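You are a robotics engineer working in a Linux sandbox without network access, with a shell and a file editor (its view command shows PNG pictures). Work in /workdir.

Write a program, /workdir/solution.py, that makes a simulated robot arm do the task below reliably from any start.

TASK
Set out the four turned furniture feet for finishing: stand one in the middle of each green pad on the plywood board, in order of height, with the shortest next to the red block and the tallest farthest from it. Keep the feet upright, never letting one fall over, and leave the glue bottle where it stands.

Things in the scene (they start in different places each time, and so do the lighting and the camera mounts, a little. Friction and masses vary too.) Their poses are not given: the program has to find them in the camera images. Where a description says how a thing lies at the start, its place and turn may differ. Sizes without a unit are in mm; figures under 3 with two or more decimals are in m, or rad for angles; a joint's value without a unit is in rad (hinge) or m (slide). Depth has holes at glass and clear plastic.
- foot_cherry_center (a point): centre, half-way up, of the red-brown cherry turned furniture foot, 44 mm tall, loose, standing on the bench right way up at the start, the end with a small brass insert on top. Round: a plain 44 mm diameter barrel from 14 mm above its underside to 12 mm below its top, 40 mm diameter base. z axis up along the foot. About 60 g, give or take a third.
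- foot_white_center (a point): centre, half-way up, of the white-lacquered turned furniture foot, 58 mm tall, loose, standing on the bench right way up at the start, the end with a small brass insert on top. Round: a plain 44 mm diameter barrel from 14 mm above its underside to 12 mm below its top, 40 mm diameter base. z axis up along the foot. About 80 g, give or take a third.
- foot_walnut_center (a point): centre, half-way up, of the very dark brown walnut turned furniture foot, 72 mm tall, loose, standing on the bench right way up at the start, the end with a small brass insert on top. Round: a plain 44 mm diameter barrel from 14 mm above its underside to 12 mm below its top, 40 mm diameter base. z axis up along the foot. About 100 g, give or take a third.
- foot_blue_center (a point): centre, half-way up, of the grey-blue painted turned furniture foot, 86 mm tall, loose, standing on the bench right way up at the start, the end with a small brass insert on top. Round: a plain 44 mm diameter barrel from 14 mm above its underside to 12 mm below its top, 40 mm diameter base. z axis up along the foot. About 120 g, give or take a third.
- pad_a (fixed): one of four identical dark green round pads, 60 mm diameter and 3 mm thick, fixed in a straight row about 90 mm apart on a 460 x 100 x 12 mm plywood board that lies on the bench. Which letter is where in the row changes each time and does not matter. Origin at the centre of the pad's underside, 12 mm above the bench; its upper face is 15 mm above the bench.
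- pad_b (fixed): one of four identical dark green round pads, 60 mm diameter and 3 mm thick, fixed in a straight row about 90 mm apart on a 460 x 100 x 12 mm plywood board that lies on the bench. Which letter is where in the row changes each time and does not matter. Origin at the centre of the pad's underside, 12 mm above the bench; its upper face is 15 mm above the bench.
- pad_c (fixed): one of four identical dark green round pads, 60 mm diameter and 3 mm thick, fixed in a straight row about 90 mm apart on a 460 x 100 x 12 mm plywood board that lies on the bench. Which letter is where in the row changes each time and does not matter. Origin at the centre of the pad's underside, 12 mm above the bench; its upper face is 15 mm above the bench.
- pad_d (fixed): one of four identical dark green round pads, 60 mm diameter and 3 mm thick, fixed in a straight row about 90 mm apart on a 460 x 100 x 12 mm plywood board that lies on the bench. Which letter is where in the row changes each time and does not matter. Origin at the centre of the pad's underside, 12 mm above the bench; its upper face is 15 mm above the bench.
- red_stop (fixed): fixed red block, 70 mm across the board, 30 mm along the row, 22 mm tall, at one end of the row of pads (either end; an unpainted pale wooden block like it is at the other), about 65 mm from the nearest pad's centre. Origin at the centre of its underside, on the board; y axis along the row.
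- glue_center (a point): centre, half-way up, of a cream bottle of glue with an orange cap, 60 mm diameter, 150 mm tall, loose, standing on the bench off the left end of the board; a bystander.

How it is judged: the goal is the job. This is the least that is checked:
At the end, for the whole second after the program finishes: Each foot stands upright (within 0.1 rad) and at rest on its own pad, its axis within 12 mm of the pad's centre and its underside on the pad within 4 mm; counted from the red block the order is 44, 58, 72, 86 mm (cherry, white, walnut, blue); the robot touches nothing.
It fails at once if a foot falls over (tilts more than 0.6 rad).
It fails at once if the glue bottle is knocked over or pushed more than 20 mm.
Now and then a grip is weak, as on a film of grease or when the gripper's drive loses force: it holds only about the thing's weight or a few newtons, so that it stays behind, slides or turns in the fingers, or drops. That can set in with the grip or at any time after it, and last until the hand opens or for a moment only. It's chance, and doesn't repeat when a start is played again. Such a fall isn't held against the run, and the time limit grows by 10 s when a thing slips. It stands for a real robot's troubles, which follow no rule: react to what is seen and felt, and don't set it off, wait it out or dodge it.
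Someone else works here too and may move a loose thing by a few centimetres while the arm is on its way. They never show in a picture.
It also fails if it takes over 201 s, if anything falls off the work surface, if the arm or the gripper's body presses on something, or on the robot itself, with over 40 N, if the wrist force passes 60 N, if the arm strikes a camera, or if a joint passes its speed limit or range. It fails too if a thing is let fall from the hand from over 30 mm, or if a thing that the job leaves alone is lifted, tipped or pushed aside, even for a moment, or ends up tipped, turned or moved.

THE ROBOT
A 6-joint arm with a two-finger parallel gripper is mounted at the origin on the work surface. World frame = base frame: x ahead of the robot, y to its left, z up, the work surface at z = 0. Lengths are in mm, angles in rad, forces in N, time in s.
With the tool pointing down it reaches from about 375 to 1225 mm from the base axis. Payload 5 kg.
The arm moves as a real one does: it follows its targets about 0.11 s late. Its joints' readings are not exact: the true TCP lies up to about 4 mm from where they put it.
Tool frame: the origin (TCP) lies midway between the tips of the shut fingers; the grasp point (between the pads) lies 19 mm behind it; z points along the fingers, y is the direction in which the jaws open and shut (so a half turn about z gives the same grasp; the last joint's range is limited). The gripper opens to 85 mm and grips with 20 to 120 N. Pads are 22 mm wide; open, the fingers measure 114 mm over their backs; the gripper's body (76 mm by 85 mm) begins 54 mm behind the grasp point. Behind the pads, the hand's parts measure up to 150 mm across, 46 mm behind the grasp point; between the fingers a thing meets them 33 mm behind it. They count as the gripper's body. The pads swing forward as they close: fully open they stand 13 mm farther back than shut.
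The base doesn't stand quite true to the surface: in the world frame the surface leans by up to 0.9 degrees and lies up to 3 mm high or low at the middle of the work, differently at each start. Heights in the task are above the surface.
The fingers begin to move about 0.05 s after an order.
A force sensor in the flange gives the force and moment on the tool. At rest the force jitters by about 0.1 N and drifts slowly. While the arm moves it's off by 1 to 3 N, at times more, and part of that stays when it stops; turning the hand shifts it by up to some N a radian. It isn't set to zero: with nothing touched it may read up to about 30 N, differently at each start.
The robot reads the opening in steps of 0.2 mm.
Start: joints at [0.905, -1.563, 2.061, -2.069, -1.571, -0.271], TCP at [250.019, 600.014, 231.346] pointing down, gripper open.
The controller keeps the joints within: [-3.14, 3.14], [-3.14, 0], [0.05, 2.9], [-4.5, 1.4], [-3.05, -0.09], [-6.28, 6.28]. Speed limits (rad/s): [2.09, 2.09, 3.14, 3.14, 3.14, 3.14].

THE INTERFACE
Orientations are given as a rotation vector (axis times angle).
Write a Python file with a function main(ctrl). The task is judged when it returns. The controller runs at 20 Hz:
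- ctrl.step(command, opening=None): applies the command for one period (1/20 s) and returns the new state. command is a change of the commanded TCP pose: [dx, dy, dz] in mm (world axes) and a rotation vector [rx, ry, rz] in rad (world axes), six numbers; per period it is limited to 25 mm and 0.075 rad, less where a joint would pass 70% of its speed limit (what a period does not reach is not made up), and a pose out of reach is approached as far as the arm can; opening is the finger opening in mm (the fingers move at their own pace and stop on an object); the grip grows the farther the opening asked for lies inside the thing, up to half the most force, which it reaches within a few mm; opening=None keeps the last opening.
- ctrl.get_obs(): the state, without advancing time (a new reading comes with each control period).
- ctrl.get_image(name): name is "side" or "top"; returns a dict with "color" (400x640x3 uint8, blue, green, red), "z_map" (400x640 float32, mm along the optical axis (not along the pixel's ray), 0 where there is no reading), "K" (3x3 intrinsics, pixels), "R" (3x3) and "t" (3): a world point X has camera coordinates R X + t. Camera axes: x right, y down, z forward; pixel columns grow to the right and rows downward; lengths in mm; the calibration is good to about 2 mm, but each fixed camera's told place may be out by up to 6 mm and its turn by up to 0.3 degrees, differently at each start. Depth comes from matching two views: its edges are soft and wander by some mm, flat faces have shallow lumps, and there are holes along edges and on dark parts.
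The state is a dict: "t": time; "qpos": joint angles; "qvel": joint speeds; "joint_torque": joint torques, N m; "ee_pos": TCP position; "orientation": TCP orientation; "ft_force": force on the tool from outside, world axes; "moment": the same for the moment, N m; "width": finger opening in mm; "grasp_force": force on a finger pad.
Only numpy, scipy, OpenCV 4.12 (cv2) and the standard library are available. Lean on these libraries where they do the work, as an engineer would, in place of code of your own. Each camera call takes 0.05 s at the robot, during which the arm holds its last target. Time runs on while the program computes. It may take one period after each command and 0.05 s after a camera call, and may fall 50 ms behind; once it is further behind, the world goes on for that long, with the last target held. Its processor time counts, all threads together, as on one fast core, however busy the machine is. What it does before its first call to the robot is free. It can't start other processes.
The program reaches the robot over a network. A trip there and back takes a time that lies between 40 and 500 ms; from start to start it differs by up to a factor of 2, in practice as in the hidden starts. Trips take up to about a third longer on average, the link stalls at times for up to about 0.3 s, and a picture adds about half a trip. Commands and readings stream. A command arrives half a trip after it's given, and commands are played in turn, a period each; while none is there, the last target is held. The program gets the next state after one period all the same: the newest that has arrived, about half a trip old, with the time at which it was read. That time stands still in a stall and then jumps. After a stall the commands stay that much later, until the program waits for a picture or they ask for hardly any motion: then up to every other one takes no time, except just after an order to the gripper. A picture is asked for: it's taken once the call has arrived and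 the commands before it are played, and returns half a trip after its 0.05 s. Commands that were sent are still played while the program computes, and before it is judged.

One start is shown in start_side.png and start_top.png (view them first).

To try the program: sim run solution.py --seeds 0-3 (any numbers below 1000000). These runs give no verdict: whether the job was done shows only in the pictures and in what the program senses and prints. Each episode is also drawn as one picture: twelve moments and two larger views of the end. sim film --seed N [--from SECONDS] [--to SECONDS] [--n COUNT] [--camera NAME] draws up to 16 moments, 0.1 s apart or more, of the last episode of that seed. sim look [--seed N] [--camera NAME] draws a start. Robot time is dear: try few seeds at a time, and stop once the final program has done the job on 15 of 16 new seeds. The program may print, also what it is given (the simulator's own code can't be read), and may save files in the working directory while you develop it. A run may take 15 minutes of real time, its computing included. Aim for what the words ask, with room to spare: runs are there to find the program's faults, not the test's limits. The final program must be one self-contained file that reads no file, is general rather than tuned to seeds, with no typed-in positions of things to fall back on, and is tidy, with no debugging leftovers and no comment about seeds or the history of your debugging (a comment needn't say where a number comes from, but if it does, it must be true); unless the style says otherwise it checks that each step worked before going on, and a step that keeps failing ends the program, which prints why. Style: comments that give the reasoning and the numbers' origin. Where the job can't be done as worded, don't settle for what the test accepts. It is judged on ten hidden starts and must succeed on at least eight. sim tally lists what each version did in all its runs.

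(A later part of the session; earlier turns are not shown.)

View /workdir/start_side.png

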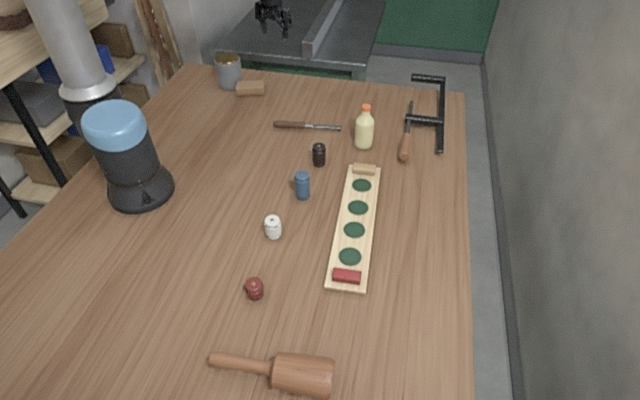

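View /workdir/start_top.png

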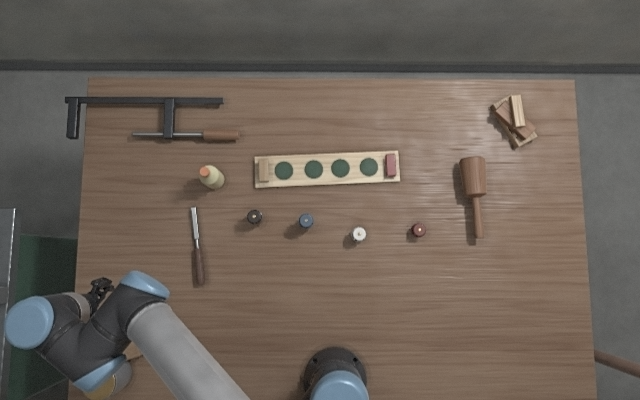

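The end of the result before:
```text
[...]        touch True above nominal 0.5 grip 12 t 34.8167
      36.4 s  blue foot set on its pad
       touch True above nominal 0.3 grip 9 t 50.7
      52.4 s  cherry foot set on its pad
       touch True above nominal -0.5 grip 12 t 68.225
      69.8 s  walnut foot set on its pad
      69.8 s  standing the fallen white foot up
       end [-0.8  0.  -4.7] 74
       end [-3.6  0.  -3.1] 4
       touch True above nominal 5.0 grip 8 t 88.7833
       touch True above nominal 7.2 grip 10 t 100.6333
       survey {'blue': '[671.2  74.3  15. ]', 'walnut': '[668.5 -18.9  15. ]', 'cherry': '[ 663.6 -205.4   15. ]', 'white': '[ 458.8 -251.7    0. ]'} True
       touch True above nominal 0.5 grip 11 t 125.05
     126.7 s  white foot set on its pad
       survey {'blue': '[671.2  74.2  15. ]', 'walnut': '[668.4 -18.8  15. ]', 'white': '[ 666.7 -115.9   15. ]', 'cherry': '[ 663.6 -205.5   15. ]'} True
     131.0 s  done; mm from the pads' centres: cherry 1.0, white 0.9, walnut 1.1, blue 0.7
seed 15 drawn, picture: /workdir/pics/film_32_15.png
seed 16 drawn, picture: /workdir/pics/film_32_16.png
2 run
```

```bash
cd /workdir; cat solution.py | sed -n 1,480p
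```

```bash
cd /workdir; cat solution.py | sed -n '481,$p'; sim tally
```

```text
"""Stand four turned feet on the green pads, shortest next to the red block.

The top camera surveys the bench while the arm is parked. The side camera, which the
arm hardly hides, watches during the work: it finds the wrist (this takes out the
cameras' and the joints' errors), notices a thing that has been moved, and shows how
far a foot has slid in the fingers. Every foot is lowered until the pad is felt. After
any surprise the bench is surveyed again; a foot that a weak grip has let topple is
stood up first.

Lengths are in mm. Positions are in the bench frame: the world as the top camera sees
it, levelled so that the bench is z = 0.
"""
from dataclasses import dataclass, field, replace

import cv2
import numpy as np
from scipy import ndimage
from scipy.optimize import least_squares, linear_sum_assignment
from scipy.spatial import cKDTree
from scipy.spatial.transform import Rotation

# ---- Sizes from the task's description ----
HEIGHT = {"cherry": 44.0, "white": 58.0, "walnut": 72.0, "blue": 86.0}  # from the red block on
RADIUS = 22.0
BOARD_TOP, PAD_TOP, BLOCK_TOP = 12.0, 15.0, 34.0
BOARD_HALF = np.array([230.0, 50.0])
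PAD_RADIUS, PAD_PITCH, PAD_TO_BLOCK = 30.0, 90.0, 65.0
BOTTLE_RADIUS, BOTTLE_HEIGHT = 30.0, 150.0
TIME_LIMIT = 201.0
PERIOD = 0.05

# ---- Measured in the cameras' pictures ----
# Each foot's log(red/green), log(blue/green) and log(green / the bench's green).
TINT = {"cherry": (0.37, -0.08, -0.45), "white": (0.02, -0.03, 0.6),
        "walnut": (0.08, -0.06, -0.6), "blue": (-0.09, 0.09, -0.05)}
# Round parts of the hand: from, to (above the TCP) and radius.
WRIST = ((128, 160, 36.0), (185, 235, 44.0))
SHOULDER = 100.0  # the bottle narrows above this
# The part of the bench in which things are looked for: its middle and half its size.
MIDDLE = np.array([620.0, 0.0, 0.0])
EXTENT = np.array([390.0, 600.0])

# ---- Chosen ----
OPEN = 72.0       # 14 mm of play on each side of the barrel
FIRM = 41.3       # the grip grows by about 24 N per mm inside the barrel: this gives nearly 60 N
LIGHT = 43.6      # for setting down: the foot should slide before the wrist is overloaded
TRAVEL = 180.0    # TCP height that clears the bottle
HOVER = 120.0     # TCP height that clears the tallest foot standing on a pad
# Heights of a carried foot's underside. The first keeps a drop short, yet lets a dropped
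# foot fall clear of the moving fingers; the others clear the other feet and the bottle.
CARRY = (58.0, 120.0, 175.0)
LYING_GRASP = 13.0  # TCP above a lying foot's underside: tips below its axis, above the board
ROOM = 20.0       # sideways clearance beyond which nothing is gained
CENTRED = 5.0     # a foot farther than this from its pad's centre is set again
ATTEMPTS = 5      # per foot
UP = np.array([0.0, 0.0, 1.0])


class Failure(Exception):
    """The job can't go on."""


class Upset(Exception):
    """A step didn't go as planned; the bench has to be surveyed again."""


def at(xy, z):
    return np.array([xy[0], xy[1], z], float)


@dataclass
class Thing:
    """A cylinder, either a foot or the bottle; base is the centre of its lower end."""
    base: np.ndarray
    height: float
    radius: float = RADIUS
    axis: np.ndarray = field(default_factory=UP.copy)

    @property
    def fallen(self):
        return self.axis[2] < 0.5

    @property
    def centre(self):
        return self.base + self.axis * self.height / 2

    @property
    def frame(self):
        """Rotation matrix whose last column is the axis."""
        return Rotation.align_vectors(self.axis, UP)[0].as_matrix()

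    def rings(self):
        """Points around both ends and the middle."""
        a, z = np.meshgrid(np.arange(16) * np.pi / 8, np.linspace(0, self.height, 3))
        ring = np.stack([self.radius * np.cos(a), self.radius * np.sin(a), z], -1)
        return self.base + ring.reshape(-1, 3) @ self.frame.T

    def outline(self):
        """Its footprint as obstacle points (x, y, top)."""
        p = self.rings()
        p[:, 2] = p[:, 2].max()
        return p if self.fallen else p[:16]


# ======================================================================== seeing

class Camera:
    """A fixed camera, with its pose levelled on the bench, and its latest picture."""

    def __init__(self, ctrl, name):
        self.ctrl, self.name = ctrl, name
        shot = self.look(2)
        self.K = shot["K"]
        v, u = np.indices(self.depth.shape)
        pixels = np.stack([u, v, np.ones_like(u)], -1) @ np.linalg.inv(self.K).T
        self.axes, self.eye = shot["R"].T, -shot["R"].T @ shot["t"]
        self.rays = pixels @ self.axes.T

        p = self.points(np.s_[::3, ::3]).reshape(-1, 3) - MIDDLE
        p = p[np.all(np.abs(p) < [300, 450, 30], axis=1)]
        if len(p) < 500:
            raise Failure(f"the {name} camera doesn't see the bench")
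        A = np.c_[p[:, :2], np.ones(len(p))]
        keep = np.ones(len(p), bool)
        for band in (12, 8, 6, 6):  # narrowing, to shed the board and the tools
            plane = np.linalg.lstsq(A[keep], p[keep, 2], rcond=None)[0]
            keep = np.abs(A @ plane - p[:, 2]) < band
        self.lean, self.rise = np.array([plane[1], -plane[0], 0.0]), plane[2]
        level = Rotation.from_rotvec(-self.lean).as_matrix()
        self.axes = level @ self.axes
        self.eye = level @ (self.eye - MIDDLE - self.rise * UP) + MIDDLE
        self.rays = pixels @ self.axes.T

    def look(self, count=1):
        """Take pictures and keep their mean; depth is NaN where there is no reading."""
        shots = [self.ctrl.get_image(self.name) for _ in range(count)]
        z = np.array([s["z_map"] for s in shots])
        seen = (z > 0).sum(0)
        self.depth = np.where(seen > 0, z.sum(0) / np.maximum(seen, 1), np.nan)
        self.color = np.mean([s["color"] for s in shots], 0, dtype=np.float32) + 1
        return shots[-1]

    def points(self, where=np.s_[:, :]):
        return self.eye + self.rays[where] * self.depth[where][..., None]

    def on_plane(self, where, level, normal=UP):
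        """Where the pixels' rays meet the plane normal . p = level; sharper than depth."""
        rays = self.rays[where]
        return self.eye + rays * ((level - self.eye @ normal) / (rays @ normal))[..., None]

    def heights(self):
        """Height above the bench for each pixel, smoothed; 0 outside the work area."""
        p = self.points()
        z = np.where(np.all(np.abs(p - MIDDLE)[..., :2] < EXTENT, -1), p[..., 2], 0)
        z = z.astype(np.float32)
        z = np.where(np.isnan(self.depth), cv2.dilate(z, np.ones((3, 3))), z)
        return cv2.medianBlur(z, 5)

    def project(self, points):
        c = (points - self.eye) @ self.axes @ self.K.T
        return c[:, :2] / c[:, 2:]

    def window(self, lo, hi):
        """The part of the picture that shows a box."""
        corners = np.stack(np.meshgrid(*zip(lo, hi)), -1).reshape(-1, 3)
        u, v = np.clip(self.project(corners), 0, None).astype(int).T
        return np.s_[v.min():v.max() + 2, u.min():u.max() + 2]

    def compare(self, thing, shifts):
        """Cast rays at the thing, shifted in each way given, and hold them against the depth.

        Returns pixel counts: those that agree, those that see through the thing, and
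        all. Nearer readings count as neither, since something may stand in front.
        """
        rings, frame = thing.rings(), thing.frame
        win = self.window(rings.min(0) + shifts.min(0), rings.max(0) + shifts.max(0))
        ok = np.isfinite(self.depth[win])
        d = (self.rays[win][ok] @ frame + 1e-9).astype(np.float32)
        o = ((self.eye - thing.base - shifts) @ frame).astype(np.float32)
        a = (d[:, :2] ** 2).sum(1)
        mid = -(o[:, :1] * d[:, 0] + o[:, 1:2] * d[:, 1]) / a
        miss = o[:, :1] * d[:, 1] - o[:, 1:2] * d[:, 0]
        half = np.sqrt(np.maximum(thing.radius ** 2 - miss ** 2 / a, 0) / a)
        ends = -o[:, 2:] / d[:, 2], (thing.height - o[:, 2:]) / d[:, 2]
        enter = np.maximum(mid - half, np.minimum(*ends))
        hit = enter < np.minimum(mid + half, np.maximum(*ends))
        gap = self.depth[win][ok].astype(np.float32) - enter
        agree = np.exp(-0.5 * (gap / 7) ** 2) * hit  # 7 mm: about twice the depth's noise
        through = np.clip((gap - 10) / 15, 0, 1) * hit
        return agree.sum(1), through.sum(1), np.maximum(hit.sum(1), 1)

    def fit(self, thing, reach):
        """The shift within reach (x, y, z) that suits the picture best, and the shares of
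        pixels that then agree (about 0.7 in full view) and see through the thing (0.15)."""
        thing = replace(thing, height=min(thing.height, SHOULDER))
        best = np.zeros(3)
        for step, span in ((4.0, reach), (1.5, np.minimum(reach, 4.5))):
            grid = np.meshgrid(*[np.arange(-s, s + 0.1, step) for s in span])
            shifts = best + np.stack(grid, -1).reshape(-1, 3)
            agree, through, area = self.compare(thing, shifts)
            score = (agree - through) / area.mean()
            weight = np.exp((score - score.max()) / 0.02)  # averages over the near-best
            best = weight @ shifts / weight.sum()
        agree, through, area = self.compare(thing, best[None])
        return best, (agree / area)[0], (through / area)[0]

    def find_wrist(self, tcp):
        """The xy of the hand's axis, from circles fitted to its round parts; or None."""
        p = self.points(self.window(tcp + [-70, -70, 120], tcp + [70, 70, 240])).reshape(-1, 3) - tcp
        radius = np.select([(p[:, 2] > lo) & (p[:, 2] < hi) for lo, hi, _ in WRIST],
                           [r for _, _, r in WRIST], np.nan)
        near = np.abs(np.hypot(p[:, 0], p[:, 1]) - radius) < 20
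        if near.sum() < 150:
            return None
        p, radius = p[near, :2], radius[near]
        fit = least_squares(lambda c: np.hypot(*(p - c).T) - radius, [0.0, 0.0],
                            loss="cauchy", f_scale=3)
        return tcp[:2] + fit.x if np.median(np.abs(fit.fun)) < 4 else None

    def find_pads(self):
        """Centres of the discs at pad height that are greener than the plywood."""
        green = cv2.blur(self.color[..., 1] / self.color[..., 2], (3, 3))
        board = np.abs(self.heights() - PAD_TOP) < 9
        # Measured green/red: pads lie 0.13 (in glare) to 0.3 above the plywood.
        plywood = np.median(green[ndimage.binary_erosion(board, iterations=3)])
        mask = ndimage.binary_opening(board & (green > plywood + 0.07))
        pads = []
        for blob in blobs(ndimage.binary_fill_holes(mask), 80):
            xy = self.on_plane(blob, PAD_TOP)[:, :2].astype(np.float32)
            size = extent(xy)
            if 42 < min(size) and max(size) < 80:
                pads.append(cv2.fitEllipse(cv2.convexHull(xy))[0])
        return np.reshape(pads, (-1, 2))

    def find_insert(self, centre, normal=UP):
        """The spot least like its surroundings near the centre of a foot's end, and its
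        contrast. On the top end that is the brass insert (measured: 27 to 145 levels)."""
        win = self.window(centre - 24, centre + 24)
        p = self.on_plane(win, centre @ normal, normal).reshape(-1, 3)
        patch = self.color[win]
        spot = cv2.GaussianBlur(patch, (0, 0), 0.7) - cv2.medianBlur(patch, 5)
        spot = np.linalg.norm(spot, axis=-1).ravel() * (np.linalg.norm(p - centre, axis=1) < 9)
        return np.average(p, 0, np.maximum(spot - spot.max() / 2, 1e-9)), spot.max()


def in_view(xy):
    """Whether a foot here would be whole, not cut by the edge of the area searched."""
    return np.all(np.abs(xy - MIDDLE[:2]) < EXTENT - 50)


def extent(points):
    """Sides of the smallest rectangle around the points, seen from above."""
    return cv2.minAreaRect(points[:, :2].astype(np.float32))[1]


def blobs(mask, least):
    """Pixel indices of each connected region of at least so many pixels."""
    labels, _ = ndimage.label(mask)
    return [b for b in ndimage.value_indices(labels, ignore_value=0).values() if len(b[0]) >= least]


class Scene:
    """What is known of the bench: pads, feet, bottle and clutter."""

    def __init__(self, ctrl):
        self.top, self.side = Camera(ctrl, "top"), Camera(ctrl, "side")
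        self.pads = dict(zip(HEIGHT, self.order_pads(self.top.find_pads())))

        # Both cameras see the pads, which brings the side camera into the top one's frame.
        pads, seen = np.array(list(self.pads.values())), self.side.find_pads()
        gap, nearest = cKDTree(pads).query(seen)
        if not np.any(gap < 30):
            raise Failure("the side camera doesn't find the pads")
        self.side_shift = np.median((pads[nearest[gap < 30]] - seen[gap < 30]), 0)
        self.side.eye[:2] += self.side_shift
        self.feet, self.bottle, self.clutter, self.bench_green = {}, None, None, None
        self.suspect, self.false_alarms = None, 0  # of things that seemed to have been moved

    def order_pads(self, pads):
        """Sort the pads, starting from the red block."""
        if len(pads) != 4:
            raise Failure(f"found {len(pads)} green pads instead of 4")
        along = np.linalg.svd(pads - pads.mean(0))[2][0]
        pads = pads[np.argsort(pads @ along)]
        if np.any(np.abs(np.diff(pads @ along) - PAD_PITCH) > 20):
            raise Failure("the green pads don't form the row described")
        redness = []
        for end in (pads[0] - PAD_TO_BLOCK * along, pads[-1] + PAD_TO_BLOCK * along):
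            patch = self.top.color[self.top.window(at(end - 6, BLOCK_TOP), at(end + 6, BLOCK_TOP))]
            redness.append(np.median(patch[..., 2] / patch[..., 1]))
        if max(redness) < 1.15 * min(redness):  # measured: red about 1.7, pale wood 1.15
            raise Failure("can't tell which end of the board has the red block")
        return pads if redness[0] > redness[1] else pads[::-1]

    @property
    def row(self):
        """Unit vector along the board."""
        d = self.pads["blue"] - self.pads["cherry"]
        return d / np.linalg.norm(d)

    def support(self, xy, measured):
        """Height of what a foot at xy rests on: a pad, the board or the bench. Within
        10 mm of the board's edge it may be either, and the height measured decides."""
        pads = np.array(list(self.pads.values()))
        if np.linalg.norm(pads - xy, axis=1).min() < PAD_RADIUS:
            return PAD_TOP
        d = xy - pads.mean(0)
        outside = max(np.abs([d @ self.row, d @ [-self.row[1], self.row[0]]]) - BOARD_HALF)
        on_board = measured > BOARD_TOP / 2 if abs(outside) < 10 else outside < 0
        return BOARD_TOP if on_board else 0.0

    def survey(self):
        """Find the loose things in the top camera's picture; the arm must be out of it."""
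        z = self.top.heights()
        self.bench_green = np.median(self.top.color[..., 1][(z != 0) & (np.abs(z) < 5)])
        self.feet, self.bottle = self.find_standing(z), self.find_bottle(z)
        for name in HEIGHT:
            if name not in self.feet and (foot := self.find_fallen(z, name)) is not None:
                self.feet[name] = foot
        if self.suspect is not None:
            self.false_alarms += any(np.linalg.norm(thing.centre - self.suspect.centre) < 3
                                     for thing in self.things())
            self.suspect = None
        # Clutter is all else that stands up from the bench; above 200 mm it is the arm.
        rest = (z > 7) & (z < 200) & ~self.covered(4)
        where = tuple(2 * i for i in np.nonzero(rest[::2, ::2]))
        self.clutter = self.top.on_plane(where, z[where])

    def covered(self, margin):
        """The top camera's pixels that show a known thing, grown by so many pixels."""
        mask = np.zeros(self.top.depth.shape, np.uint8)
        for thing in self.things():
            uv = np.rint(self.top.project(thing.rings())).astype(np.int32)
            cv2.fillConvexPoly(mask, cv2.convexHull(uv), 1)
        return ndimage.binary_dilation(mask, iterations=margin)

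    def colour_misfit(self, blob, name):
        """Squared, each term scaled by how much it varies between pictures."""
        b, g, r = np.median(self.top.color[blob], 0)
        tint = np.log([r / g, b / g, g / self.bench_green])
        return (((tint - TINT[name]) / [0.07, 0.06, 0.3]) ** 2).sum()

    def find_standing(self, z):
        """Standing feet are small raised plateaus; height and colour tell which is which."""
        top, limit = self.top, 20.0
        level = (z > 30) & (z < 110) & (ndimage.morphological_gradient(z, size=3) < 9)
        guesses, misfit = [], []
        for blob in blobs(ndimage.binary_opening(level), 20):
            p = top.on_plane(blob, z[blob])
            xy, peak = p[:, :2].mean(0), np.median(p[:, 2])
            # Unlike a flat on a tool or a pile of offcuts, a foot drops away all round.
            win = top.window(at(xy - 40, peak), at(xy + 40, peak))
            ring = np.abs(np.linalg.norm(top.on_plane(win, peak)[..., :2] - xy, axis=-1) - 34) < 4
            if max(extent(p)) > 48 or not in_view(xy) or np.mean(z[win][ring] < peak - 15) < 0.65:
                continue
            for name, height in HEIGHT.items():
                guess = Thing(at(xy, self.support(xy, peak - height)), height)
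                error = peak - guess.base[2] - height
                guesses.append(guess)
                total = (error / 4) ** 2 + self.colour_misfit(blob, name)
                misfit.append(total if abs(error) < 9 else limit)
        misfit, feet = np.minimum(np.reshape(misfit, (-1, len(HEIGHT))), limit), {}
        for i, j in zip(*linear_sum_assignment(misfit)):
            if misfit[i, j] == limit:
                continue
            foot = guesses[i * len(HEIGHT) + j]
            foot.base += top.fit(foot, (8, 8, 0))[0]
            # Depth edges wander by some mm; the insert doesn't.
            insert, contrast = top.find_insert(foot.base + foot.height * UP)
            if contrast > 15:
                foot.base[:2] = insert[:2]
            # The shortest foot is as tall lying as standing, so its insert has to show.
            if foot.height > 2 * RADIUS or contrast > 35:
                feet[list(HEIGHT)[j]] = foot
        return feet

    def find_fallen(self, z, name):
        """The foot lying on its side, or None. Which end is its top isn't known yet."""
        height, found = HEIGHT[name], []
        for blob in blobs((z > 30) & (z < 70) & ~self.covered(1), 40):
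            p = self.top.on_plane(blob, z[blob])
            crest = np.percentile(p[:, 2], 85)
            if crest > 38 and max(extent(p)) < height + 20 and in_view(p.mean(0)[:2]):
                found.append((self.colour_misfit(blob, name), p.mean(0)[:2], crest))
        misfit, xy, crest = min(found, key=lambda f: f[0], default=(np.inf, None, None))
        if misfit > 20:
            return None
        centre = at(xy, self.support(xy, crest - 2 * RADIUS) + RADIUS)
        fits = []
        for angle in np.radians(np.arange(0, 180, 6)):
            axis = np.array([np.cos(angle), np.sin(angle), 0.0])
            foot = Thing(centre - axis * height / 2, height, axis=axis)
            shift, agree, through = self.top.fit(foot, (4, 4, 0))
            fits.append((agree - through, replace(foot, base=foot.base + shift)))
        return max(fits, key=lambda f: f[0])[1]

    def find_bottle(self, z):
        """Only the bottle's neck reaches between the tallest foot and the arm."""
        for blob in blobs(z > 115, 15):
            p = self.top.on_plane(blob, z[blob])
            if abs(p[:, 2].max() - BOTTLE_HEIGHT) < 20:
                bottle = Thing(at(p.mean(0), 0), BOTTLE_HEIGHT, BOTTLE_RADIUS)
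                bottle.base += self.top.fit(bottle, (16, 16, 0))[0]
                return bottle
        return None

    def things(self, but=None):
        feet = [foot for name, foot in self.feet.items() if name != but]
        return feet + [self.bottle] * (self.bottle is not None)

    def obstacles(self, but):
        """Points (x, y, top) on everything other than the foot named."""
        return np.vstack([self.clutter] + [t.outline() for t in self.things(but)])

    def has_moved(self, thing):
        """Whether the side camera's picture contradicts the thing's known place."""
        shift, agree, through = self.side.fit(thing, (24, 24, 0))
        slack = 1 + 0.4 * self.false_alarms  # so that a poor view can't block the job
        moved = through > 0.35 * slack or (agree > 0.5 and np.linalg.norm(shift) > 7 * slack)
        if moved:
            self.suspect = thing
        return moved

    def off_pad(self, name):
        foot = self.feet[name]
        return np.inf if foot.fallen else np.linalg.norm(foot.base[:2] - self.pads[name])


# ====================================================================== planning

def grasp_height(height):
    """TCP height above a foot's underside: the top stays 12 mm short of the palm (52 mm
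    behind the TCP), and the fingertips stay clear of the bench."""
    return max(height - 40.0, 9.0)


def clearance(obstacles, xy, jaw, z, opening, held=None):
    """Least sideways gap, up to ROOM, between the hand and the obstacles at each pose.

    jaw is the direction in which the jaws open. The hand is a stack of boxes (half
    width, half length along the jaws, underside above the TCP) after the description.
    """
    boxes = [(12, opening / 2 + 15, 3), (20, opening / 2 + 25, 35), (20, 75, 52), (45, 45, 73)]
    if held is not None:
        boxes.append((RADIUS, RADIUS, -held))
    xy, jaw = np.broadcast_to(xy, (len(jaw), 2)), np.asarray(jaw)[:, None]
    near = np.all((obstacles[:, :2] > xy.min(0) - 110) & (obstacles[:, :2] < xy.max(0) + 110), 1)
    gap = np.full(len(jaw), ROOM)
    for half_width, half_length, underside in boxes:
        p = obstacles[near & (obstacles[:, 2] > z + underside - 7)]  # 7 mm for height errors
        if len(p):
            dx, dy = p[:, 0] - xy[:, :1], p[:, 1] - xy[:, 1:]
            along = np.abs(dx * np.cos(jaw) + dy * np.sin(jaw)) - half_length
            across = np.abs(dy * np.cos(jaw) - dx * np.sin(jaw)) - half_width
            gap = np.minimum(gap, np.maximum(along, across).min(1))
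    return gap


def best_jaw(obstacles, xy, z, liked):
    """The jaw direction with the most room for the open hand, near the one liked."""
    turn = np.radians(np.arange(-90, 91, 10))
    gap = clearance(obstacles, xy, liked + turn, z, OPEN)
    i = np.argmax(gap - 3 * np.abs(turn))
    return liked + turn[i], gap[i]


@dataclass
class Plan:
    name: str
    pick_jaw: float
    route: list  # (xy, jaw) to go to in turn; the last is over the pad
    carry: float
    gap: float
    cost: float


def plan_move(scene, name):
    """Choose jaw directions and a route with at most one corner, as low as possible;
    None if there is no free way."""
    foot, pad, obstacles = scene.feet[name], scene.pads[name], scene.obstacles(name)
```

```text
    start, held = foot.base[:2], grasp_height(foot.height)
    # Jaws across the board keep away from the neighbours and show the foot to the side camera.
    across = np.arctan2(scene.row[1], scene.row[0]) % np.pi - np.pi / 2
    pick_jaw, pick_gap = best_jaw(obstacles, start, foot.base[2] + held, across)
    above_board = obstacles[obstacles[:, 2] > PAD_TOP + 7]
    place_jaw, place_gap = best_jaw(above_board, pad, PAD_TOP + held, across)
    gap = min(pick_gap, place_gap)

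    lo, hi = np.minimum(start, pad) - 120, np.maximum(start, pad) + 121
    vias = np.mgrid[lo[0]:hi[0]:40, lo[1]:hi[1]:40].reshape(2, -1).T
    vias = np.vstack([(start + pad) / 2, vias[np.linalg.norm(vias, axis=1) > 400]])  # within reach
    first, second = np.linalg.norm(vias - start, axis=1), np.linalg.norm(pad - vias, axis=1)
    via_jaws = pick_jaw + (place_jaw - pick_jaw) * first / (first + second + 1e-6)
    s = np.linspace(0, 1, 20)
    paths = np.concatenate([start + s[:, None] * (vias - start)[:, None],
                            vias[:, None] + s[:, None] * (pad - vias)[:, None]], 1)
    # A foot that is dropped stays upright best on the bare bench, so the way over other
    # things, above all the tall ones, counts as longer; a corner costs time.
    weight = np.ones(paths.shape[:2])
    for least, extra in ((0, 2), (BLOCK_TOP + 5, 10)):
        under = cKDTree(obstacles[obstacles[:, 2] > least, :2])
        weight += extra * (under.query(paths, distance_upper_bound=35)[0] < 35)
    cost = first * weight[:, :20].mean(1) + second * weight[:, 20:].mean(1)
    cost[1:] += 80

    for level, carry in enumerate(CARRY):
        tall = obstacles[obstacles[:, 2] > carry - 7]
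        ends = clearance(tall, [start, pad], [pick_jaw, place_jaw], carry + held, 2 * RADIUS, held)
        for i in np.argsort(cost):
            jaws = np.interp(np.r_[s, 1 + s], [0, 1, 2], [pick_jaw, via_jaws[i], place_jaw])
            room = clearance(tall, paths[i], jaws, carry + held, 2 * RADIUS, held).min()
            if room >= max(ends.min() - 3, 4):
                route = [(vias[i], via_jaws[i])] * int(i > 0) + [(pad, place_jaw)]
                # Tight and high moves wait, as they may get easier once other feet are gone.
                penalty = 1000 * level + 100 * (ROOM - gap)
                return Plan(name, pick_jaw, route, carry, gap, cost[i] + penalty)
    return None


def plan_rescue(scene, name):
    """The jaw direction for a fallen foot, the room for the hand there, and a spot clear
    enough for the hand to lean 45 degrees either way along y."""
    foot, obstacles = scene.feet[name], scene.obstacles(name)
    underside = foot.centre[2] - RADIUS
    jaw = np.arctan2(foot.axis[1], foot.axis[0]) % np.pi - np.pi / 2
    higher = obstacles[obstacles[:, 2] > underside + LYING_GRASP + 5]
    gap = clearance(higher, foot.centre[:2], [jaw], underside + LYING_GRASP, OPEN)[0]
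    spots = np.mgrid[420:600:20, -240:241:30].reshape(2, -1).T.astype(float)
    d = np.abs(obstacles[:, :2] - spots[:, None])
    room = np.maximum(d[..., 0] - 80, d[..., 1] - 70 - obstacles[:, 2]).min(1)
    i = np.argmax(np.minimum(room, 2 * ROOM) - 0.01 * np.linalg.norm(spots - foot.centre[:2], axis=1))
    return jaw, min(gap, room[i]), spots[i]


# ======================================================================== moving

def pointing_down(jaw):
    """The tool's orientation with the jaws opening in the direction given."""
    return Rotation.from_euler("xz", [np.pi, jaw + np.pi / 2])


class Arm:
    """Streams smooth moves, given in the bench frame."""

    def __init__(self, ctrl, scene):
        self.ctrl, self.obs = ctrl, ctrl.get_obs()
        top, side = scene.top, scene.side
        self.lean = Rotation.from_rotvec((top.lean + side.lean) / 2)
        # The bench is within 3 mm of z = 0, the cameras may be out by twice that.
        rise = np.clip(0.4 * (top.rise + side.rise) / 2, -3, 3)
        self.origin = MIDDLE + rise * UP
        # Where the hand is seen, less where the joints put it; at first both cameras' mean.
        self.offset = at(scene.side_shift / 2, 0)
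        self.target = self.obs["ee_pos"].copy()
        self.turn = Rotation.from_rotvec(self.obs["orientation"])
        self.home = self.pos, self.lean.inv() * self.turn

    @property
    def pos(self):
        """The commanded TCP position."""
        return self.lean.inv().apply(self.target - self.origin) + MIDDLE + self.offset

    @property
    def holding(self):
        return self.obs["width"] > FIRM + 0.6 or self.obs["grasp_force"] > 3

    def step(self, shift=(0, 0, 0), twist=(0, 0, 0), opening=None):
        self.target = self.target + shift
        self.turn = Rotation.from_rotvec(twist) * self.turn
        self.obs = self.ctrl.step(np.r_[shift, twist], opening)

    def move(self, pos, turn=None, speed=350.0, carrying=False, swing=False):
        """Go to a pose on a cosine ramp that peaks at the speed given (mm/s).

        The path is straight, or with swing an arc that keeps its distance from the base.
        It is cut short if something is struck going down or the foot carried is lost.
        """
        start, goal = self.target, self.lean.apply(pos - self.offset - MIDDLE) + self.origin
        twist = np.zeros(3) if turn is None else (self.lean * turn * self.turn.inv()).as_rotvec()
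        length, angle = np.linalg.norm(goal - start), np.linalg.norm(twist)
        # At most 1.1 rad/s, well inside the joints' limits, and about 1.2 m/s^2.
        duration = max(np.pi / 2 * max(length / speed, angle / 1.1), np.sqrt(length / 240), 0.15)
        s = (1 - np.cos(np.linspace(0, np.pi, int(duration / PERIOD) + 2))) / 2
        path = start + np.outer(s, goal - start)
        if swing:
            a, b = np.log(complex(*start[:2])), np.log(complex(*goal[:2]))
            arc = np.exp(a + s * (b - a))
            path[:, 0], path[:, 1] = arc.real, arc.imag
        downwards, force = start[2] - goal[2] > length / 2, self.obs["ft_force"]
        for shift, share in zip(np.diff(path, axis=0), np.diff(s)):
            self.step(shift, share * twist)
            if carrying and not self.holding:
                for brake in (0.7, 0.4, 0.15):
                    self.step(brake * shift)
                raise Upset("the foot slipped out of the fingers")
            # The sensor is off by some N from moving and turning alone.
            if downwards and np.linalg.norm(self.obs["ft_force"] - force) > 15:
                if carrying:
                    return  # the foot has landed early
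                raise Upset("the hand met something on its way down")

    def wait_for(self, done, timeout=3.0):
        """Hold still until the (late) readings satisfy done; tells whether they did."""
        for _ in range(int(timeout / PERIOD)):
            self.step()
            if done(self.obs):
                return True
        return False

    def look(self, camera, count=1):
        """A picture waits for the commands before it; the pause lets the arm catch up."""
        for _ in range(4):
            self.step()
        camera.look(count)
        self.obs = self.ctrl.get_obs()

        def arrived(obs):
            return np.linalg.norm(obs["ee_pos"] - self.target) < 1.5

        if not (arrived(self.obs) or self.wait_for(arrived, timeout=2.0)):
            # The controller drops what it can't reach, so go on from where the arm is.
            self.target = self.obs["ee_pos"].copy()
            self.turn = Rotation.from_rotvec(self.obs["orientation"])

    def ramp_fingers(self, start, end, per_period):
        for opening in np.linspace(start, end, int(abs(end - start) / per_period) + 2):
            self.step(opening=opening)

    def rise(self):
        if self.pos[2] < TRAVEL:
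            self.move(at(self.pos, TRAVEL))

    def park(self):
        self.rise()
        self.move(*self.home, speed=430, swing=True)

    def touch_down(self, lowest):
        """Sink until the held foot is felt to land; tells whether it did.

        Contact builds up at about 22 N/mm and the readings come late, so the target
        never leads the last reading by more than 1 mm, whatever the link does.
        """
        rest = []
        for _ in range(4):
            self.step()
            rest.append(self.obs["ft_force"][2])
        deadline = self.obs["t"] + 15
        while self.obs["t"] < deadline and self.holding:
            if self.obs["ft_force"][2] - np.mean(rest) > 2.5:
                self.step((self.obs["ee_pos"][2] - self.target[2]) * UP)  # take the load off
                return True
            if self.pos[2] < lowest:
                break
            lead = self.obs["ee_pos"][2] - self.target[2]
            self.step(-np.clip(1.0 - lead, 0, 0.25) * UP)
        return False


# ======================================================================= the job

class Job:
    def __init__(self, ctrl):
        self.scene = Scene(ctrl)
        self.arm = Arm(ctrl, self.scene)
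        self.attempts = dict.fromkeys(HEIGHT, 0)
        self.surveyed = True  # no foot has been placed since the last survey

    def say(self, text):
        print(f"{self.arm.obs['t']:6.1f} s  {text}")

    def survey(self):
        """Park and look from above, until all four feet are found."""
        self.arm.park()
        for _ in range(3):
            self.arm.look(self.scene.top, 2)
            self.scene.survey()
            if len(self.scene.feet) == len(HEIGHT):
                self.surveyed = True
                return
        missing = [name for name in HEIGHT if name not in self.scene.feet]
        raise Failure(f"can't find these feet: {', '.join(missing)}")

    def calibrate(self):
        """Update the hand's offset from the side camera's latest picture."""
        tcp = self.arm.pos
        seen = self.scene.side.find_wrist(tcp)
        if seen is not None:
            self.arm.offset[:2] += seen - tcp[:2]

    def anything_moved(self, but=None):
        return any(self.scene.has_moved(thing) for thing in self.scene.things(but))

    def pick(self, foot, tcp, jaw):
        """Grip the foot from above, making sure on the way that all is still in place."""
        arm, side = self.arm, self.scene.side
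        arm.step(opening=OPEN)
        arm.rise()
        arm.move(at(tcp, TRAVEL), pointing_down(jaw), swing=True)
        arm.move(at(tcp, HOVER))
        arm.look(side)
        self.calibrate()
        if self.anything_moved():
            raise Upset("something has been moved")
        arm.move(at(tcp, HOVER))
        arm.move(tcp, speed=120)
        arm.look(side)
        if self.scene.has_moved(foot):
            raise Upset("the foot has been moved")
        if np.linalg.norm(arm.pos - tcp) > 3:
            raise Upset("the hand didn't get to the foot")
        self.grip()

    def grip(self):
        arm = self.arm
        arm.ramp_fingers(OPEN, 54, 5)
        arm.ramp_fingers(54, FIRM, 1)  # slowly, in case one finger arrives first
        arm.wait_for(lambda o: o["grasp_force"] > 40, timeout=1.2)
        if abs(arm.obs["width"] - 2 * RADIUS) > 2.2 or arm.obs["grasp_force"] < 10:
            self.let_go()
            raise Upset("the grip is poor")

    def let_go(self):
        self.arm.ramp_fingers(LIGHT, 48, 1)
        self.arm.step(opening=OPEN)
        if not self.arm.wait_for(lambda o: o["width"] > OPEN - 3):
            raise Failure("the gripper doesn't open")

    def look_at_hand(self):
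        self.arm.look(self.scene.side)
        if not self.arm.holding:
            raise Upset("the foot slipped out of the fingers")

    def slide_in_hand(self, foot):
        """Look at the held foot and tell how far it has slid down in the fingers."""
        self.look_at_hand()
        halfway = 16.0  # a foot that slides twice this far has left the pads
        guess = replace(foot, base=self.arm.pos - (grasp_height(foot.height) + halfway) * UP)
        shift, agree, _ = self.scene.side.fit(guess, (4, 4, 20))
        return max(halfway - shift[2], 0.0) if agree > 0.3 else 0.0

    def set_down(self, tcp, early=0.0, late=4.0):
        """Lower the held foot and let go; tells whether it was felt to land.

        It should land with the TCP at tcp, but may do so early or late by the heights
        given. Past that it must be down even if unfelt: in a weak grip it slides up
        between the fingers with next to no force.
        """
        arm, landing = self.arm, tcp[2] + early
        arm.move(at(tcp, arm.pos[2]), carrying=True)
        # At 26 mm the fingers would still miss the barrel of a foot that had just dropped.
        arm.move(at(tcp, min(landing + 26, arm.pos[2])), speed=120, carrying=True)
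        arm.step(opening=LIGHT)
        arm.move(at(tcp, min(landing + 3, arm.pos[2])), speed=40, carrying=True)
        arm.wait_for(lambda o: o["ee_pos"][2] - arm.target[2] < 0.3, timeout=1.2)
        felt = arm.touch_down(tcp[2] - late)
        self.let_go()
        return felt

    def transfer(self, plan):
        """Take a standing foot to its pad."""
        arm, scene = self.arm, self.scene
        foot, pad = scene.feet[plan.name], at(scene.pads[plan.name], PAD_TOP)
        held = grasp_height(foot.height)
        aim, miss = pad, foot.base - pad
        if foot.base[2] == PAD_TOP and np.linalg.norm(miss) < 12:
            # A near miss across the board, the way the jaws centre the foot, would repeat.
            across = np.cross(UP, at(scene.row, 0))
            aim = pad - (miss @ across) * across
        self.pick(foot, foot.base + held * UP, plan.pick_jaw)
        arm.move(at(foot.base, plan.carry + held), speed=120, carrying=True)
        slide = self.slide_in_hand(foot)
        if slide > 9 or self.anything_moved(but=plan.name):
            self.set_down(foot.base + held * UP, slide)
            raise Upset("the foot slid in the fingers" if slide > 9 else "something has been moved")
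        for xy, jaw in plan.route:
            arm.move(at(xy, plan.carry + held), pointing_down(jaw), speed=200, carrying=True)
        slide = self.slide_in_hand(foot)
        self.calibrate()
        felt = self.set_down(aim + held * UP, slide)
        foot.base = pad
        arm.rise()
        if not felt:
            raise Upset("the foot wasn't felt to land")

    def stand_up(self, name, jaw, spot):
        """Stand a fallen foot up at a clear spot on the bench."""
        arm, foot = self.arm, self.scene.feet[name]
        self.pick(foot, foot.centre + (LYING_GRASP - RADIUS) * UP, jaw)
        arm.move(at(foot.centre, TRAVEL), speed=200, carrying=True)
        arm.move(at(spot, TRAVEL), pointing_down(0), speed=200, carrying=True)
        arm.move(at(spot, 50), speed=200, carrying=True)

        # The foot now lies along y. Each end is shown to the side camera, at -y, in turn.
        y = np.array([0.0, 1.0, 0.0])
        contrast = []
        for turns in ([], [-np.pi / 2, -np.pi]):
            for angle in turns:
                arm.move(arm.pos, pointing_down(angle), carrying=True)
            self.look_at_hand()
            end = arm.pos + (RADIUS - LYING_GRASP) * UP - y * foot.height / 2
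            contrast.append(self.scene.side.find_insert(end, y)[1])
        to_top = y if contrast[0] > contrast[1] else -y
        self.set_down(at(spot, LYING_GRASP), early=3)
        if max(contrast) < 15:
            raise Upset("neither end of the foot shows the insert")

        # Gripped leaning 45 degrees towards its top, it stands after a quarter turn, with
        # the hand leaning the other way and still clear of the bench. With the TCP 31 mm
        # from the top end and 11 mm up, that end's rim stays 7 mm short of the palm.
        def leaning(angle):
            return Rotation.from_rotvec(angle * np.cross(UP, to_top)) * pointing_down(-np.pi)

        held = foot.height - 31
        tcp = at(spot, 11) + to_top * (held - foot.height / 2)
        arm.move(tcp, speed=60)
        arm.move(tcp, leaning(np.pi / 4))
        self.grip()
        arm.move(at(tcp, held + 45), speed=120, carrying=True)
        arm.move(arm.pos, leaning(-np.pi / 4), carrying=True)
        self.set_down(at(tcp, held), early=5, late=min(held - 8, 10))
        arm.rise()
        arm.move(arm.pos, pointing_down(-np.pi))

    def next_step(self, todo):
        """Standing feet go first where they can, which makes room around a fallen one."""
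        scene = self.scene
        plans = [plan_move(scene, name) for name in todo if not scene.feet[name].fallen]
        plans = [plan for plan in plans if plan is not None and plan.gap >= 3]
        if plans:
            plan = min(plans, key=lambda p: p.cost)
            self.count_attempt(plan.name)
            self.transfer(plan)
            self.surveyed = False
            self.say(f"{plan.name} foot set on its pad")
            return
        for name in todo:
            if scene.feet[name].fallen:
                jaw, gap, spot = plan_rescue(scene, name)
                if gap >= 3:
                    self.count_attempt(name)
                    self.say(f"standing the fallen {name} foot up")
                    self.stand_up(name, jaw, spot)
                    self.survey()
                    return
        raise Failure(f"no room for the hand to move these feet: {', '.join(todo)}")

    def count_attempt(self, name):
        self.attempts[name] += 1
        if self.attempts[name] > ATTEMPTS:
            raise Failure(f"the {name} foot isn't in place after {ATTEMPTS} attempts")

    def run(self):
        scene = self.scene
        scene.survey()
        if len(scene.feet) < len(HEIGHT):
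            self.survey()
        while True:
            todo = [name for name in HEIGHT if scene.off_pad(name) > CENTRED]
            if not todo and self.surveyed:
                break
            if todo and self.arm.obs["t"] > TIME_LIMIT - 22:  # one move takes up to 20 s
                raise Failure(f"no time left for these feet: {', '.join(todo)}")
            try:
                if todo:
                    self.next_step(todo)
                else:
                    self.survey()
            except Upset as upset:
                self.say(f"{upset}; looking again")
                self.survey()
        self.say("done; mm from the pads' centres: "
                 + ", ".join(f"{name} {scene.off_pad(name):.1f}" for name in HEIGHT))


def main(ctrl):
    try:
        Job(ctrl).run()
    except (Failure, Upset) as why:
        print(f"stopped: {why}")
version 1, dev/cap.py: 6 runs, on seeds 0-5; peak wrist force 0 N, highest fall 0 mm, largest shift of a thing to be left alone 0 mm
version 2, dev/cap2.py: 2 runs, on seeds 1-2; peak wrist force 62 N, highest fall 0 mm, largest shift of a thing to be left alone 0 mm
version 3, dev/cap2.py: 2 runs, on seeds 1-2; peak wrist force 44 N, highest fall 0 mm, largest shift of a thing to be left alone 0 mm
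version 4, dev/run.py: 4 runs, on seeds 0-3; peak wrist force 14 N, highest fall 0 mm, largest shift of a thing to be left alone 0 mm
version 5, dev/run.py: 1 runs, on seeds 3; peak wrist force 12 N, highest fall 0 mm, largest shift of a thing to be left alone 0 mm
version 6, dev/run.py: 8 runs, on seeds 4-11; peak wrist force 16 N, highest fall 0 mm, largest shift of a thing to be left alone 0 mm
version 7, dev/run.py: 2 runs, on seeds 10-11; peak wrist force 27 N, highest fall 41 mm, largest shift of a thing to be left alone 0 mm
version 8, dev/run.py: 3 runs, on seeds 12-14; peak wrist force 18 N, highest fall 7 mm, largest shift of a thing to be left alone 0 mm
version 9, dev/run.py: 1 runs, on seeds 15; peak wrist force 20 N, highest fall 3 mm, largest shift of a thing to be left alone 0 mm
version 10, dev/run.py: 1 runs, on seeds 16; peak wrist force 13 N, highest fall 2 mm, largest shift of a thing to be left alone 0 mm
version 11, dev/run.py: 2 runs, on seeds 15-16; peak wrist force 21 N, highest fall 4 mm, largest shift of a thing to be left alone 0 mm
The program as it stands hasn't run.
```

```bash
cd /workdir; python3 - <<'E'
s=open('solution.py').read()
def rep(a,b):
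    global s
    assert s.count(a)==1,a
    s=s.replace(a,b)
rep("stood up first.","stood up again.")
rep("(measured: 27 to 145 levels)","(measured: 27 to 177 levels)")
rep("pads lie 0.13 (in glare) to 0.3 above the plywood.","even in glare the pads lie about 0.1 above the plywood.")
rep("pale wood 1.15","pale wood about 1.1")
rep('''def best_jaw(obstacles, xy, z, liked):''','''def best_jaw(obstacles, xy, z, liked, held=None):''')
rep("liked + turn, z, OPEN)","liked + turn, z, OPEN, held)")
rep("pad, PAD_TOP + held, across)","pad, PAD_TOP + held, across, held)")
rep('''        aim, miss = pad, foot.base - pad
        if foot.base[2] == PAD_TOP and np.linalg.norm(miss) < 12:
''','''        aim, miss = pad, foot.base - self.aimed.pop(plan.name, foot.base)
        if np.linalg.norm(miss) < 10:
''')
rep('''        foot.base = pad
''','''        foot.base, self.aimed[plan.name] = pad, aim
''')
rep('''        self.surveyed = True  # no foot''','''        self.aimed = {}       # where each foot was last set down, by the arm's reckoning
        self.surveyed = True  # no foot''')
rep("TIME_LIMIT - 22:  # one move takes up to 20 s","TIME_LIMIT - 26:  # a move and the last survey")
rep('''        p = self.points(self.window(tcp + [-70, -70, 120], tcp + [70, 70, 240])).reshape(-1, 3) - tcp
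''','''        win = self.window(tcp + [-70, -70, 120], tcp + [70, 70, 240])
        p = self.points(win).reshape(-1, 3) - tcp
''')
open('solution.py','w').write(s)
E
sim run solution.py --seeds 100-107 | grep -v -e 'set on its pad' -e printed
```

```text
seed 100: ran (69.26 s, 0.09 s of it while the program computed)
  peaks (forces smoothed over 0.04 s; joint_speed as a share of its limit): {'wrist_N': 12.39, 'joint_speed': 0.34}
      67.8 s  done; mm from the pads' centres: cherry 1.3, white 1.7, walnut 1.7, blue 2.1
seed 101: ran (82.89 s, 0.1 s of it while the program computed)
  peaks (forces smoothed over 0.04 s; joint_speed as a share of its limit): {'wrist_N': 16.36, 'joint_speed': 0.34}
      81.4 s  done; mm from the pads' centres: cherry 2.7, white 1.5, walnut 1.4, blue 1.6
seed 102: ran (74.2 s, 0.08 s of it while the program computed)
  peaks (forces smoothed over 0.04 s; joint_speed as a share of its limit): {'wrist_N': 12.75, 'joint_speed': 0.44}; upsets: ['foot_cherry was moved 26 mm at 3.0 s']
      33.3 s  something has been moved; looking again
      72.8 s  done; mm from the pads' centres: cherry 0.8, white 1.9, walnut 1.0, blue 0.3
seed 103: ran (87.22 s, 0.16 s of it while the program computed)
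  peaks (forces smoothed over 0.04 s; joint_speed as a share of its limit): {'wrist_N': 16.1, 'joint_speed': 0.44}; upsets: ['foot_cherry was moved 18 mm at 5.4 s']
       7.4 s  something has been moved; looking again
      85.7 s  done; mm from the pads' centres: cherry 2.1, white 1.3, walnut 3.1, blue 2.6
seed 104: ran (81.63 s, 0.06 s of it while the program computed)
  peaks (forces smoothed over 0.04 s; joint_speed as a share of its limit): {'wrist_N': 13.37, 'joint_speed': 0.37}
      10.3 s  the foot slipped out of the fingers; looking again
      80.2 s  done; mm from the pads' centres: cherry 3.6, white 1.2, walnut 1.8, blue 1.8
seed 105: ran (78.14 s)
  peaks (forces smoothed over 0.04 s; joint_speed as a share of its limit): {'wrist_N': 13.48, 'joint_speed': 0.34}; upsets: ['foot_cherry was moved 29 mm at 18.4 s']
      20.2 s  something has been moved; looking again
      76.7 s  done; mm from the pads' centres: cherry 2.2, white 0.9, walnut 0.4, blue 0.7
seed 106: ran (73.01 s, 0.05 s of it while the program computed)
  peaks (forces smoothed over 0.04 s; joint_speed as a share of its limit): {'wrist_N': 15.91, 'joint_speed': 0.36}
      71.5 s  done; mm from the pads' centres: cherry 1.7, white 0.9, walnut 1.2, blue 0.9
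seed 107: ran (64.5 s)
  peaks (forces smoothed over 0.04 s; joint_speed as a share of its limit): {'wrist_N': 16.65, 'joint_speed': 0.37}
      63.1 s  done; mm from the pads' centres: cherry 1.5, white 1.1, walnut 1.8, blue 3.6
seed 100 drawn, picture: /workdir/pics/film_40_100.png
seed 101 drawn, picture: /workdir/pics/film_40_101.png
seed 102 drawn, picture: /workdir/pics/film_40_102.png
seed 103 drawn, picture: /workdir/pics/film_40_103.png
seed 104 drawn, picture: /workdir/pics/film_40_104.png
seed 105 drawn, picture: /workdir/pics/film_40_105.png
seed 106 drawn, picture: /workdir/pics/film_40_106.png
seed 107 drawn, picture: /workdir/pics/film_40_107.png
8 run
```

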